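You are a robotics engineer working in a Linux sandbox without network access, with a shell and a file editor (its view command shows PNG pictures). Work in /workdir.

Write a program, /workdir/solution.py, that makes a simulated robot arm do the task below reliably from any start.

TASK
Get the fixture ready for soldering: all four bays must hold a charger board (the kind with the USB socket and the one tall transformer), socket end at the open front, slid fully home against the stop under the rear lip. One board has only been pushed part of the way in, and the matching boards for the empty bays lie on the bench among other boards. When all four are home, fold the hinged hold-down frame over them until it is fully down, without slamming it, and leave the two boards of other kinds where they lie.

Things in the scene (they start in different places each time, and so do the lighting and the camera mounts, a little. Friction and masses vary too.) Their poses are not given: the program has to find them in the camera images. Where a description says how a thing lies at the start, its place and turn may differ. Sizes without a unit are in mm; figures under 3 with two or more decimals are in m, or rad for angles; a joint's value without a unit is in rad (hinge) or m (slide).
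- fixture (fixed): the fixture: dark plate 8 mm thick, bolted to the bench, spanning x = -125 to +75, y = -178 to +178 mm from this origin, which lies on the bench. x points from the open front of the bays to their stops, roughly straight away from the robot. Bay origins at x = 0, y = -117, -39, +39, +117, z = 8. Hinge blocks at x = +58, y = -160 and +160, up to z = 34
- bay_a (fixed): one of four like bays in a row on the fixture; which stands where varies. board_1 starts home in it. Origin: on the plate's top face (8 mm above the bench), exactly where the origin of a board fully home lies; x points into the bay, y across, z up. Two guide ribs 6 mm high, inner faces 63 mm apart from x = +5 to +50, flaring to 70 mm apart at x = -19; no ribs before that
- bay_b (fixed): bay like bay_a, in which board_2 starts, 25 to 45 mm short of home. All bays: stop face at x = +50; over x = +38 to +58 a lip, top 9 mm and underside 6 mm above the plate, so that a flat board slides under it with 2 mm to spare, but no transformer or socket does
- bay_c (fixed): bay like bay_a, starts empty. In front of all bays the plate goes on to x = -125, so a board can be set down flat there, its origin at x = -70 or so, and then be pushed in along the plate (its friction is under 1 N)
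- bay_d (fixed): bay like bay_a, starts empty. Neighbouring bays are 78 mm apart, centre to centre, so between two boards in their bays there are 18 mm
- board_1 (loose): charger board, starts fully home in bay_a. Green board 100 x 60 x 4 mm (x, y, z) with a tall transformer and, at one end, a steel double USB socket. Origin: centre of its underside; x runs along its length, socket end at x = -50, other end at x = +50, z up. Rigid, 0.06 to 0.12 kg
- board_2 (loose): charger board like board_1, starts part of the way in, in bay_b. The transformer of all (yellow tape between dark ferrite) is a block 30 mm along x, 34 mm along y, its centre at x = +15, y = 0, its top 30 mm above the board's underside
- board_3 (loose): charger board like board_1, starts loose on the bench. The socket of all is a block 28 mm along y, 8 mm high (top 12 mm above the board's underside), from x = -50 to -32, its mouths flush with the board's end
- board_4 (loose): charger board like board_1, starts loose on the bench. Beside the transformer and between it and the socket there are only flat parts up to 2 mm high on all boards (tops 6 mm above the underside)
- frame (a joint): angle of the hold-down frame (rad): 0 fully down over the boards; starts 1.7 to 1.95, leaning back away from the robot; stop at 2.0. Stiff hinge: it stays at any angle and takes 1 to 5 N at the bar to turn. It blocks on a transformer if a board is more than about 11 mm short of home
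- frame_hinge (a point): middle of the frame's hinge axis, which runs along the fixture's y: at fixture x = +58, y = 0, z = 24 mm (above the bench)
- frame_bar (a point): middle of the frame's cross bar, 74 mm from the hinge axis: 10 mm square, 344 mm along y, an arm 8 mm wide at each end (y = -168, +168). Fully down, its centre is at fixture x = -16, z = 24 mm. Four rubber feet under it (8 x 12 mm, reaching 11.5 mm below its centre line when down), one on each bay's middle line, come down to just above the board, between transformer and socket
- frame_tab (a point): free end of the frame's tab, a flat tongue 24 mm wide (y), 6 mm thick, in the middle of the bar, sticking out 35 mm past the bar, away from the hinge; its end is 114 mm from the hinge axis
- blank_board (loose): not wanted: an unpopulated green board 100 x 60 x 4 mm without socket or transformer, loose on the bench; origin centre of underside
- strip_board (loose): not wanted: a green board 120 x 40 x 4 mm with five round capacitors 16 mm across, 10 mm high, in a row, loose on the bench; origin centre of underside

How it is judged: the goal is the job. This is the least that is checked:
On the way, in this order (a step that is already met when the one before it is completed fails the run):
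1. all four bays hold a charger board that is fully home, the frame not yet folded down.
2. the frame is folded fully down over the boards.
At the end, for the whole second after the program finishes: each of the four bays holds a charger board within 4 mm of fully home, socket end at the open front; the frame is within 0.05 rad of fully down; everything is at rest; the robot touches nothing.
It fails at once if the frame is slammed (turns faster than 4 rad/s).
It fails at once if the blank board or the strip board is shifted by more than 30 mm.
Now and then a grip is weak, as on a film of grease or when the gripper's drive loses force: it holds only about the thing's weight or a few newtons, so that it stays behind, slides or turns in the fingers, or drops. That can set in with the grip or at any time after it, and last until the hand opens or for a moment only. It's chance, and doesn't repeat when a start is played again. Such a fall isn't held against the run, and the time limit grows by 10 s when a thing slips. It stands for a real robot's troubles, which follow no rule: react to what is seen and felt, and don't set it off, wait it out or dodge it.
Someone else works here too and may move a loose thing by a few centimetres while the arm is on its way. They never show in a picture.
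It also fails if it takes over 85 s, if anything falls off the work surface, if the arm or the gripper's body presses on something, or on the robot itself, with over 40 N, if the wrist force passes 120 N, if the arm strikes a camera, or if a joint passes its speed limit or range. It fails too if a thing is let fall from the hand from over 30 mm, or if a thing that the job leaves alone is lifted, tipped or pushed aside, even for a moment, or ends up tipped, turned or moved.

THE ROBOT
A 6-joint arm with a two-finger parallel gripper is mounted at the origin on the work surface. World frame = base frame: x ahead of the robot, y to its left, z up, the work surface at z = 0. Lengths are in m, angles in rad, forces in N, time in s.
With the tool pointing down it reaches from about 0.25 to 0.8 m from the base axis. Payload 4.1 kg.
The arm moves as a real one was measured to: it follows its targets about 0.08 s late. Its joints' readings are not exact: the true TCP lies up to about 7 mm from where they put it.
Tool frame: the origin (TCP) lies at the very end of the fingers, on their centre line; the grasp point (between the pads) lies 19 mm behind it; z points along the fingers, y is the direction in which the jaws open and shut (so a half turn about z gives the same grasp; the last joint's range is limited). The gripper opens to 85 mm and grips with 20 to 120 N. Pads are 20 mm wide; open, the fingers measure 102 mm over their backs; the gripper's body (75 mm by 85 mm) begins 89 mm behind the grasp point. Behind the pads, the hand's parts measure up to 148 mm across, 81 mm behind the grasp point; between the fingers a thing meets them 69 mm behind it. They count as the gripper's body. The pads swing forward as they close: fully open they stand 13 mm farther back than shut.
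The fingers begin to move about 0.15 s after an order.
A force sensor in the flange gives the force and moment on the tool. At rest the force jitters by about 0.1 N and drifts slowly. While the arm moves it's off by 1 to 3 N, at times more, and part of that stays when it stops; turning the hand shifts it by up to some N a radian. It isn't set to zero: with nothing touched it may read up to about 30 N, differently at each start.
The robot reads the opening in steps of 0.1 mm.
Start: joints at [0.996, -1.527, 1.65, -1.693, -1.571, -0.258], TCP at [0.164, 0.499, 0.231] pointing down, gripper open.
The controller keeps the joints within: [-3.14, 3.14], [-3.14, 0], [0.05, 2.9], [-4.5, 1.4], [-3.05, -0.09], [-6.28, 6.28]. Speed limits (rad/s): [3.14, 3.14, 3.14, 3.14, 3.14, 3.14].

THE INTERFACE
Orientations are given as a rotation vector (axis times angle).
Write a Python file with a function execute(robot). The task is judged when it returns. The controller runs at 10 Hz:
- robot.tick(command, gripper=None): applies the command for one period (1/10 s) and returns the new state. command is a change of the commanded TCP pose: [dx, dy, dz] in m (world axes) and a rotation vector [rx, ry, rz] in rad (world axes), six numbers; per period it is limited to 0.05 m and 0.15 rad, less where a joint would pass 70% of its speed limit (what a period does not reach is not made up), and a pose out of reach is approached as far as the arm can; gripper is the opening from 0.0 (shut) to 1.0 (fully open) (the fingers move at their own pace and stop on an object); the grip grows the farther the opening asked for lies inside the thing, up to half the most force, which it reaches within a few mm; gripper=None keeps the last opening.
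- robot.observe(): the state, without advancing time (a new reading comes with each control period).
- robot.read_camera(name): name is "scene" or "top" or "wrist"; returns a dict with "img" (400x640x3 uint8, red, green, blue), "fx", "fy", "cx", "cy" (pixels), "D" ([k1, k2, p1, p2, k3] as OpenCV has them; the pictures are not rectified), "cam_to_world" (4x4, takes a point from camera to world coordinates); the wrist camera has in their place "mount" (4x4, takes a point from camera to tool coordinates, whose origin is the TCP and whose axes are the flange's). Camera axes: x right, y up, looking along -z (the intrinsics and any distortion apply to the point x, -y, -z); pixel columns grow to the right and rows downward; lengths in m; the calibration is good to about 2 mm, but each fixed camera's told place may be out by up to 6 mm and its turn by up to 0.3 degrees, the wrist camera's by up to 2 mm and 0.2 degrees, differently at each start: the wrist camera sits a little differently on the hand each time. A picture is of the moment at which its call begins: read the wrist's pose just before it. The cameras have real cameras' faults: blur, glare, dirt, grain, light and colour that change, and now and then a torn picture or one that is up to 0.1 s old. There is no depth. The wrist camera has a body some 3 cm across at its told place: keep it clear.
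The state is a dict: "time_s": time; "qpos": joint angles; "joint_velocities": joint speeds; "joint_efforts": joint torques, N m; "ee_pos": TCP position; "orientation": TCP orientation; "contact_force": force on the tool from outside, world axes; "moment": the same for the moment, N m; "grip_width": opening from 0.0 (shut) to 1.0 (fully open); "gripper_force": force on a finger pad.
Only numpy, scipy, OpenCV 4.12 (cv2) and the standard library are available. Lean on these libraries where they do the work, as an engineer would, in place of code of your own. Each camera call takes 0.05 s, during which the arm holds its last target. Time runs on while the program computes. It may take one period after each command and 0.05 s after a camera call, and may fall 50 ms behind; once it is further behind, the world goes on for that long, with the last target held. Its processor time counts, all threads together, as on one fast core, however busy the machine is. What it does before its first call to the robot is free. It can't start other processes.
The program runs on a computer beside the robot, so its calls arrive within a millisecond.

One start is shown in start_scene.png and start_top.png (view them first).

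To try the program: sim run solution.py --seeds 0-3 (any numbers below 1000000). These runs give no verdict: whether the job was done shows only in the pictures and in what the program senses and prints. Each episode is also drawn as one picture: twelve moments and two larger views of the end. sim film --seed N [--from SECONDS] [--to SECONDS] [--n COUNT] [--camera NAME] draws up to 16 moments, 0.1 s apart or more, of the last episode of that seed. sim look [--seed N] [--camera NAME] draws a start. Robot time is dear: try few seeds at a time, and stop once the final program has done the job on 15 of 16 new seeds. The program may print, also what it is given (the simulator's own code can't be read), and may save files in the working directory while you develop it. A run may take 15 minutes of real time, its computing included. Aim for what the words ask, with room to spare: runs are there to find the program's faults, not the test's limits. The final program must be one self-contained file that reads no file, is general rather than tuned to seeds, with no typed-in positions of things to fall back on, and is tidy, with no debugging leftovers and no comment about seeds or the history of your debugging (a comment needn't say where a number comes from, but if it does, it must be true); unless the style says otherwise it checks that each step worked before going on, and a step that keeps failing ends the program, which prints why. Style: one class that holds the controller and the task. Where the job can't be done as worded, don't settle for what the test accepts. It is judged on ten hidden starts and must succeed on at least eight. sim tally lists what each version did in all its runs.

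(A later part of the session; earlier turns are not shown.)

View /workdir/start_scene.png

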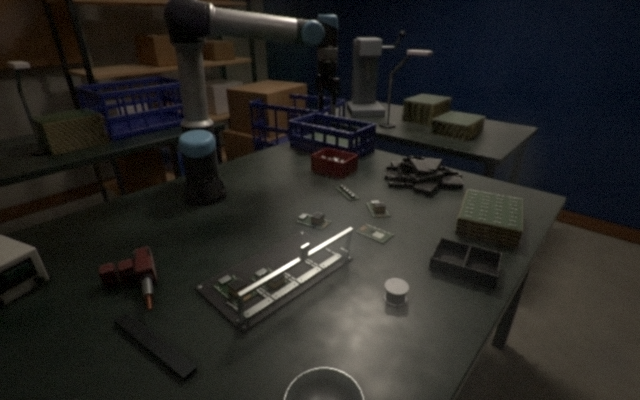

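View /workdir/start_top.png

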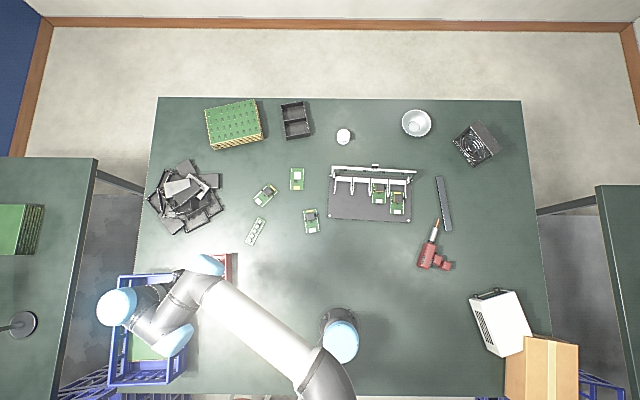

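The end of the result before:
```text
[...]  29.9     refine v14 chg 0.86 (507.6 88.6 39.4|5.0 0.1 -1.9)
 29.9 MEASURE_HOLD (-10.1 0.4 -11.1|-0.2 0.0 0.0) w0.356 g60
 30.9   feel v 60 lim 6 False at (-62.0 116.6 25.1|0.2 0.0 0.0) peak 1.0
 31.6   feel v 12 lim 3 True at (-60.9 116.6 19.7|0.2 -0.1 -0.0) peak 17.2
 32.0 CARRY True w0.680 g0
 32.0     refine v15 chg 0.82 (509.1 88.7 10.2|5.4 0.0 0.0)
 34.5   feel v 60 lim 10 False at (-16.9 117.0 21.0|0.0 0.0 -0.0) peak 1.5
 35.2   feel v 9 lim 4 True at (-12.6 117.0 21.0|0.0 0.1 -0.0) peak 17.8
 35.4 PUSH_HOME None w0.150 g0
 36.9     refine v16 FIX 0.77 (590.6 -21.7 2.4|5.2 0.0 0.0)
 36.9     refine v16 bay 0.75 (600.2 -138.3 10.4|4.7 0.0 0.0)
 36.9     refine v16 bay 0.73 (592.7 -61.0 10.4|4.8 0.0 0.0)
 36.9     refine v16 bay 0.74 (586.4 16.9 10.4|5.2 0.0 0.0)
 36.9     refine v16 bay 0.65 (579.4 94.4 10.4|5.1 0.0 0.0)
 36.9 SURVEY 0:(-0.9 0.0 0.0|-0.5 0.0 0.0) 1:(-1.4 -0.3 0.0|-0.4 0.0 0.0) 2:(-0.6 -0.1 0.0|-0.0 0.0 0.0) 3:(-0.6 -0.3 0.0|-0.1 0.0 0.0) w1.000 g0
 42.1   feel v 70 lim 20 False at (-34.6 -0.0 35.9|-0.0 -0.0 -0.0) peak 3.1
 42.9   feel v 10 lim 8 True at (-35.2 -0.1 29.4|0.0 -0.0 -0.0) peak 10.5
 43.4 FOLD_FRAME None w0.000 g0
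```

View /workdir/pics/film_25_2.png

```bash
cd /workdir; cat > dev/show.py <<'E'
import pickle,sys,numpy as np,cv2
V,T,F=pickle.load(open(f'/workdir/data/r{sys.argv[1]}.pkl','rb'))
im=[V[int(i)][1].img[...,::-1] for i in sys.argv[2:]]
if len(im)%2: im.append(im[0]*0)
cv2.imwrite('/tmp/v.png',np.vstack([np.hstack(im[i:i+2]) for i in range(0,len(im),2)]))
E
cat > dev/ticks.py <<'E'
import pickle,sys,numpy as np
np.set_printoptions(precision=1,suppress=True,linewidth=200)
V,T,F=pickle.load(open(f'/workdir/data/r{sys.argv[1]}.pkl','rb'))
for s,t in T:
  if float(sys.argv[2])<=s['time_s']<=float(sys.argv[3]): print('%.2f'%s['time_s'],(t[:3]-F[:3,3])@F[:3,:3],(s['ee_pos']*1e3-F[:3,3])@F[:3,:3],s['contact_force']@F[:3,:3],'w%.3f g%.0f'%(s['grip_width'],s['gripper_force']))
E
python3 dev/show.py 2 4 7 16 17; python3 dev/ticks.py 2 11.8 14;echo; python3 dev/ticks.py 2 16.6 18.1; echo; python3 dev/ticks.py 2 30.7 32;echo; python3 dev/ticks.py 2 34.3 35.5;echo;  python3 dev/ticks.py 2 38.3 43.4
```

View /tmp/v.png

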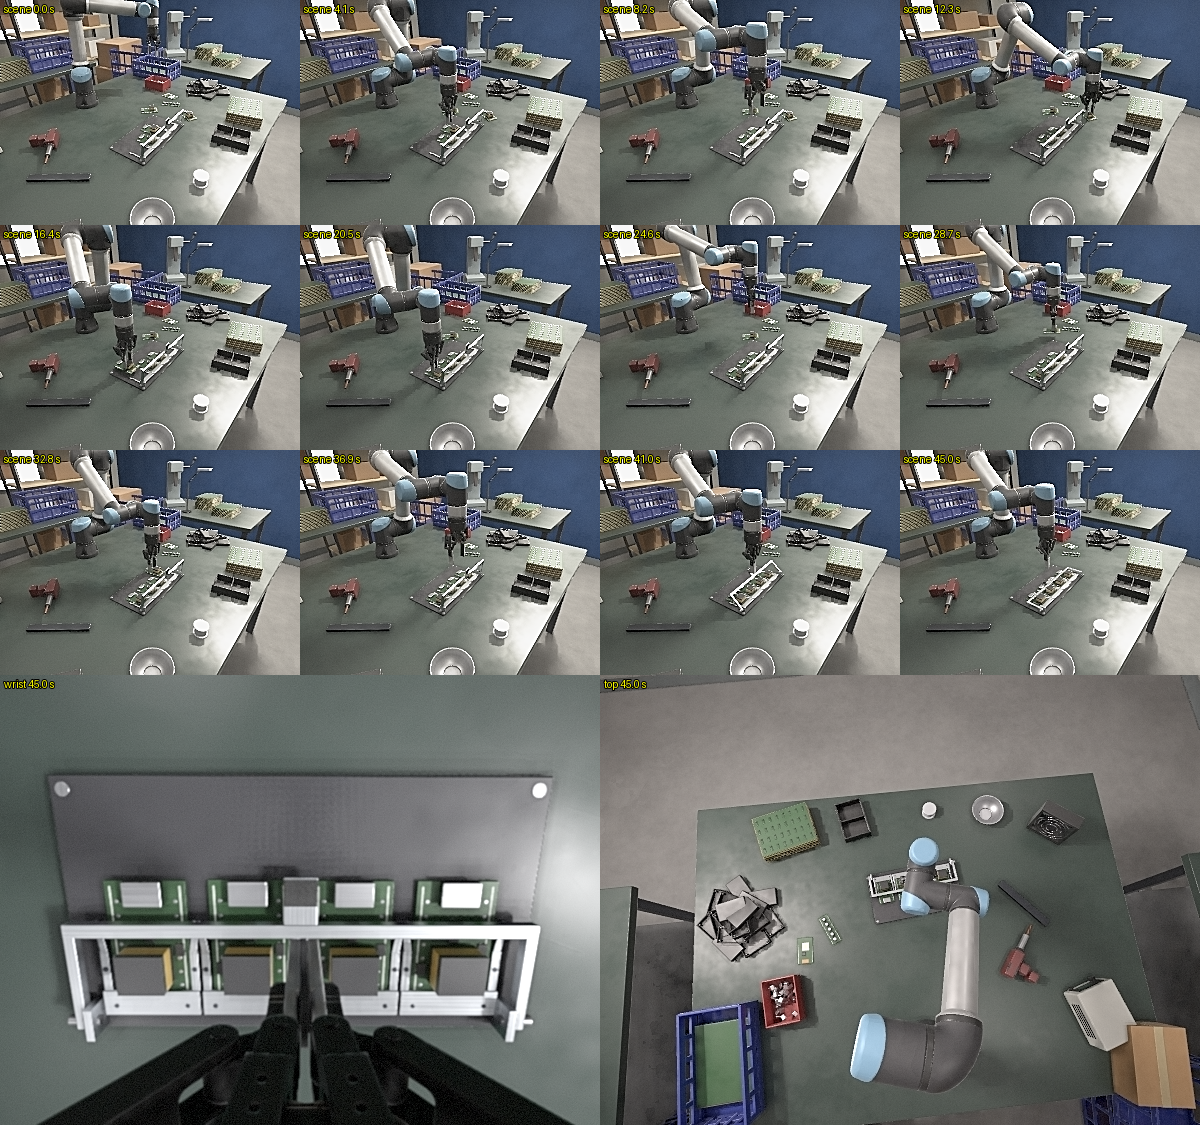

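```text
11.87 [ 56.5 278.2  11. ] [ 56.4 278.2  11.1] [ -0.6  -0.8 -14.4] w0.680 g0
11.97 [ 56.5 278.2  11. ] [ 56.5 278.2  11. ] [ -0.9  -0.8 -13.9] w0.610 g0
12.07 [ 56.5 278.2  11. ] [ 56.5 278.2  11. ] [ -0.8  -1.1 -14.2] w0.436 g0
12.17 [ 56.5 278.2  11. ] [ 56.9 278.2  11.6] [-0.8  0.2 -9. ] w0.356 g61
12.27 [ 56.5 278.2  11. ] [ 56.9 278.2  11.6] [-0.6 -0.2 -9.3] w0.356 g61
12.37 [ 56.5 278.2  11. ] [ 56.8 278.2  11.5] [ -1.3  -0.  -14.9] w0.385 g20
12.68 [ 56.5 278.2  14.8] [ 56.4 278.2  12.3] [ -1.5  -1.  -15.1] w0.382 g23
12.78 [ 56.5 278.2  22.3] [ 56.3 278.2  17. ] [ -0.5   0.1 -15.7] w0.382 g23
12.88 [ 56.5 278.2  33.5] [ 56.3 278.2  25.6] [ -1.4   0.6 -15.4] w0.382 g23
12.97 [ 56.5 278.2  44.8] [ 56.5 278.2  36.8] [ -1.2  -0.9 -15.9] w0.382 g23
13.07 [ 56.5 278.2  52.3] [ 56.6 278.2  46.9] [ -0.8  -1.4 -14.8] w0.382 g23
13.18 [ 56.5 278.2  56. ] [ 56.6 278.2  53.3] [ -1.3  -1.1 -14.9] w0.382 g23
13.28 [ 56.5 278.2  56. ] [ 56.6 278.2  56. ] [ -1.1  -0.3 -14.7] w0.382 g23
13.53 [ 48.1 275.   56. ] [ 53.5 277.   55.9] [  0.1  -0.1 -15.3] w0.382 g23
13.62 [ 31.2 268.5  55.8] [ 42.6 272.8  55.8] [ -0.2  -1.8 -14.3] w0.382 g23
13.72 [  6.  258.8  55.6] [ 23.2 265.3  55.7] [ -1.2  -0.5 -16. ] w0.382 g23
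13.82 [-19.3 249.1  55.4] [ -1.6 255.8  55.6] [ -1.2  -2.3 -15.7] w0.382 g23
13.93 [-44.5 239.4  55.3] [-26.8 246.1  55.5] [ -1.3   0.5 -13.9] w0.382 g23

16.63 [ -62.  -117.7   27.3] [ -62.  -117.7   29.2] [ -2.8   0.1 -14.5] w0.382 g23
16.73 [ -62.  -117.7   24.3] [ -62.  -117.6   26.3] [ -2.6  -1.  -14.8] w0.382 g23
16.83 [ -62.  -117.7   22.8] [ -62.1 -117.6   23.8] [ -2.3  -0.6 -14.8] w0.382 g23
16.93 [ -62.  -117.7   22.8] [ -62.1 -117.6   22.7] [ -2.7  -0.8 -14.6] w0.382 g23
17.03 [ -62.  -117.7   21.6] [ -62.  -117.6   22.3] [ -2.1  -0.9 -15.4] w0.382 g23
17.13 [ -62.  -117.7   20.4] [ -62.  -117.6   21.2] [ -2.5  -0.4 -15.3] w0.382 g23
17.23 [ -62.  -117.7   19.2] [ -62.  -117.6   20. ] [ -2.3  -0.  -15.2] w0.382 g23
17.33 [ -62.  -117.7   18. ] [ -62.  -117.7   18.8] [ -2.7   0.5 -12.4] w0.382 g24
17.43 [ -62.  -117.7   16.9] [ -61.8 -117.7   17.9] [ -2.5   0.  -12.2] w0.382 g24
17.53 [ -62.  -117.7   15.7] [ -61.8 -117.7   16.7] [ -1.9   0.3 -12. ] w0.382 g25
17.63 [ -62.  -117.7   14.5] [ -61.8 -117.7   15.5] [ -2.2  -0.3 -11.5] w0.382 g26
17.73 [ -61.8 -117.7   15.5] [ -61.9 -117.7   15.1] [ -2.2  -0.6 -14.3] w0.382 g26
17.83 [ -61.8 -117.7   15.5] [ -61.8 -117.7   15.5] [ -2.2  -0.2 -14.8] w0.382 g26
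17.93 [ -61.8 -117.7   15.5] [ -61.8 -117.7   15.5] [ -2.5  -0.3 -14. ] w0.452 g0
18.03 [ -61.8 -117.7   15.5] [ -61.8 -117.7   15.5] [ -2.4  -0.4 -14. ] w0.627 g0

30.77 [-61.9 116.7  25.4] [-61.9 116.7  27.4] [ -2.5  -0.4 -15. ] w0.356 g60
30.88 [-61.9 116.7  23.9] [-62.  116.7  24.9] [ -2.5  -0.7 -15.2] w0.356 g60
30.98 [-61.9 116.7  23.9] [-62.  116.7  23.8] [ -2.5  -0.6 -15.1] w0.356 g60
31.07 [-61.9 116.7  22.7] [-61.9 116.7  23.4] [ -2.1  -0.6 -15.1] w0.356 g60
31.18 [-61.9 116.7  21.5] [-61.9 116.7  22.3] [ -2.7  -0.7 -15.1] w0.356 g60
31.27 [-61.9 116.7  20.3] [-62.  116.7  21.1] [ -2.   -0.5 -15.4] w0.356 g60
31.38 [-61.9 116.7  19.2] [-62.  116.7  19.9] [ -2.   -0.4 -14.9] w0.356 g60
31.48 [-61.9 116.7  18. ] [-61.3 116.7  19.4] [-4.2  0.1  2. ] w0.356 g61
31.57 [-61.3 116.7  19.4] [-60.9 116.7  19.5] [-2.4 -0.1 -6.6] w0.356 g60
31.68 [-61.3 116.7  19.4] [-61.1 116.7  19.6] [ -1.9   0.2 -12.1] w0.356 g60
31.77 [-61.3 116.7  19.4] [-61.3 116.7  19.5] [ -2.1  -0.2 -14.8] w0.425 g0
31.88 [-61.3 116.7  19.4] [-61.3 116.7  19.4] [ -2.4   0.1 -14.6] w0.600 g0
31.98 [-61.3 116.7  19.4] [-61.3 116.7  19.4] [ -2.1   0.  -14.7] w0.680 g0

34.33 [-21.1 117.2  20.8] [-25.  117.2  20.8] [ -2.7  -0.2 -13.7] w0.150 g0
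34.42 [-17.4 117.2  20.8] [-20.1 117.1  20.8] [ -2.8  -0.2 -13.7] w0.150 g0
34.52 [-15.5 117.1  20.8] [-16.9 117.1  20.8] [ -2.6  -0.2 -14.4] w0.150 g0
34.62 [-15.5 117.1  20.8] [-15.6 117.1  20.8] [ -2.9   0.  -14.4] w0.150 g0
34.73 [-14.7 117.1  20.8] [-15.2 117.1  20.8] [ -2.6  -0.3 -14.4] w0.150 g0
34.83 [-13.8 117.1  20.8] [-14.4 117.1  20.8] [ -2.8  -0.4 -14.7] w0.150 g0
34.92 [-13.  117.1  20.8] [-13.6 117.1  20.8] [ -3.2  -0.9 -14.6] w0.150 g0
35.02 [-12.1 117.1  20.8] [-12.8 117.2  20.8] [ -6.4  -0.3 -13.1] w0.150 g2
35.12 [-11.3 117.1  20.8] [-12.6 117.2  20.7] [-17.   -0.5  -3.7] w0.150 g7
35.23 [-12.6 117.2  20.7] [-12.6 117.1  20.7] [-12.5  -0.7  -6.8] w0.150 g5
35.33 [-15.1 117.2  21.2] [-13.5 117.1  20.9] [ -2.1  -0.4 -14.8] w0.150 g0
35.42 [-17.6 117.2  21.7] [-15.8 117.2  21.4] [ -2.7  -0.4 -14.5] w0.150 g0

38.39 [129.5   0.  127.5] [129.7  -0.  136.3] [ -1.9  -0.3 -13.7] w0.000 g0
38.49 [129.5   0.  119.2] [129.4   0.  125.1] [ -2.5  -0.6 -15.6] w0.000 g0
38.59 [129.5   0.  115. ] [129.4   0.  117.9] [ -1.7   0.2 -14.1] w0.000 g0
38.69 [127.4   0.  115. ] [128.6  -0.  115. ] [ -2.2  -0.1 -14.7] w0.000 g0
38.79 [123.1   0.  115. ] [125.9  -0.  114.9] [ -1.8   0.4 -14.6] w0.000 g0
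38.89 [116.6   0.  115. ] [121.   -0.  114.9] [ -2.4  -0.5 -14.9] w0.000 g0
38.99 [110.2   0.  115. ] [114.7  -0.  115. ] [ -2.1  -0.2 -15. ] w0.000 g0
39.09 [103.7   0.  115. ] [108.2  -0.  115. ] [ -1.7  -0.4 -15.4] w0.000 g0
39.19 [ 97.3   0.  115. ] [101.8  -0.  115. ] [ -2.1  -0.1 -14.4] w0.000 g0
39.29 [ 90.8   0.  115. ] [ 95.3  -0.  115. ] [ -2.3  -1.  -15.1] w0.000 g0
39.39 [ 84.4   0.  115. ] [ 88.9  -0.  115. ] [ -2.2  -0.4 -13.8] w0.000 g0
39.49 [ 77.9   0.  115. ] [ 82.8  -0.  115.3] [  0.7  -0.2 -12.3] w-0.000 g1
39.59 [ 71.7   0.  115.1] [ 76.4  -0.  115.4] [ -0.6  -0.9 -12.9] w-0.000 g1
39.69 [ 65.7   0.  115.4] [ 70.2  -0.  115.5] [  0.3  -0.3 -12.5] w-0.000 g1
39.79 [ 60.    0.  115.5] [ 64.3  -0.1 115.7] [  0.2  -0.  -13.2] w-0.000 g1
39.89 [ 54.2   0.  115.4] [ 58.4  -0.  115.6] [  0.3  -0.9 -15.9] w-0.000 g1
39.99 [ 48.4   0.  114.8] [ 52.6  -0.  115.2] [ -0.1  -0.5 -15.7] w0.000 g1
40.09 [ 42.5   0.  113.9] [ 46.8  -0.  114.5] [  0.1  -0.5 -15.7] w0.000 g1
40.19 [ 36.8   0.  112.5] [ 41.   -0.  113.5] [  0.2  -0.9 -15.2] w0.000 g1
40.29 [ 31.1   0.  110.9] [ 35.3  -0.  112.1] [  0.2  -0.  -15.5] w0.000 g1
40.39 [ 25.5   0.  108.8] [ 29.6  -0.  110.4] [  0.9  -0.4 -15.6] w0.000 g1
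40.49 [ 19.9   0.  106.5] [ 24.   -0.  108.2] [ -1.   -0.4 -15.1] w0.000 g1
40.59 [ 14.6   0.  103.7] [ 18.6  -0.  105.7] [  0.1  -0.3 -15.3] w0.000 g1
40.69 [  9.3   0.  100.6] [ 13.2  -0.  102.9] [ -0.5   0.4 -14.6] w0.000 g1
40.79 [ 4.3  0.  97.1] [ 8.1 -0.  99.7] [ -0.2   0.4 -14. ] w0.000 g1
40.89 [-0.5  0.  93.4] [ 3.1 -0.  96.1] [ -0.4   0.1 -14.4] w0.000 g1
40.99 [-5.1  0.  89.3] [-1.7 -0.  92.3] [ -0.2  -0.  -13.5] w0.000 g1
41.09 [-9.5  0.  84.9] [-6.2 -0.  88. ] [ -0.8   0.  -14.2] w0.000 g1
41.19 [-13.6   0.   80.1] [-10.5  -0.   83.6] [ -1.6  -0.3 -13.2] w0.000 g0
41.29 [-17.5   0.   75.2] [-14.6  -0.   78.8] [ -1.1  -0.7 -14.1] w0.000 g0
41.39 [-20.9   0.   69.9] [-18.3  -0.   73.7] [ -1.4  -0.4 -14.1] w0.000 g0
41.49 [-24.2   0.   64.5] [-21.7  -0.   68.4] [ -1.3  -0.4 -14.1] w0.000 g0
41.59 [-27.    0.   58.8] [-24.8  -0.   62.9] [ -1.   -0.4 -14.2] w0.000 g0
41.69 [-29.5   0.   52.9] [-27.6  -0.   57.1] [ -1.2  -0.8 -13.6] w0.000 g0
41.79 [-31.6   0.   46.8] [-30.   -0.   51.1] [ -1.4  -0.  -14.8] w0.000 g0
41.89 [-33.5   0.   40.6] [-32.  -0.  45.] [ -2.2  -0.  -13.6] w0.000 g0
41.99 [-34.5   0.   36.4] [-33.7  -0.   39.5] [ -1.9   0.3 -13. ] w0.000 g0
42.09 [-35.    0.   34.3] [-34.6  -0.   35.9] [ -1.9  -0.1 -13.5] w0.000 g0
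42.19 [-35.    0.   34.3] [-35.    0.   34.4] [ -1.9  -0.3 -13.9] w0.000 g0
42.29 [-35.1   0.   33.3] [-35.  -0.  34.] [ -2.6  -0.4 -12.9] w0.000 g0
42.39 [-35.1   0.   32.4] [-35.1  -0.   33.1] [ -2.2  -0.6 -13. ] w-0.000 g0
42.49 [-35.1   0.   31.4] [-35.1  -0.   32.1] [ -2.2  -0.4 -13.2] w-0.000 g0
42.59 [-35.2   0.   30.5] [-35.2  -0.   31.2] [ -2.5  -0.5 -12.7] w-0.000 g0
42.69 [-35.2   0.   29.5] [-35.2  -0.   30.2] [ -2.9  -0.9 -13.1] w-0.000 g0
42.79 [-35.2   0.   28.6] [-35.2  -0.   29.3] [-6.7  0.4 -4.5] w0.000 g5
42.89 [-35.2  -0.   29.3] [-35.2  -0.1  29.4] [-6.4  0.6 -6.6] w0.000 g4
42.99 [-35.2  -0.   38.2] [-35.5   0.   32.3] [ -2.5  -0.4 -15.2] w0.000 g0
43.09 [-35.2  -0.   56. ] [-35.5   0.   43.7] [ -3.   -0.9 -14.5] w0.000 g0
43.19 [-35.2  -0.   82.7] [-35.4  -0.   64.1] [ -2.1  -1.  -13.7] w0.000 g0
43.29 [-35.2  -0.  100.5] [-34.8  -0.2  87.7] [ -2.7  -0.8 -13.3] w0.000 g0
43.39 [-35.2  -0.  109.3] [-34.8  -0.2 103. ] [ -1.7  -0.  -13.8] w0.000 g0
```

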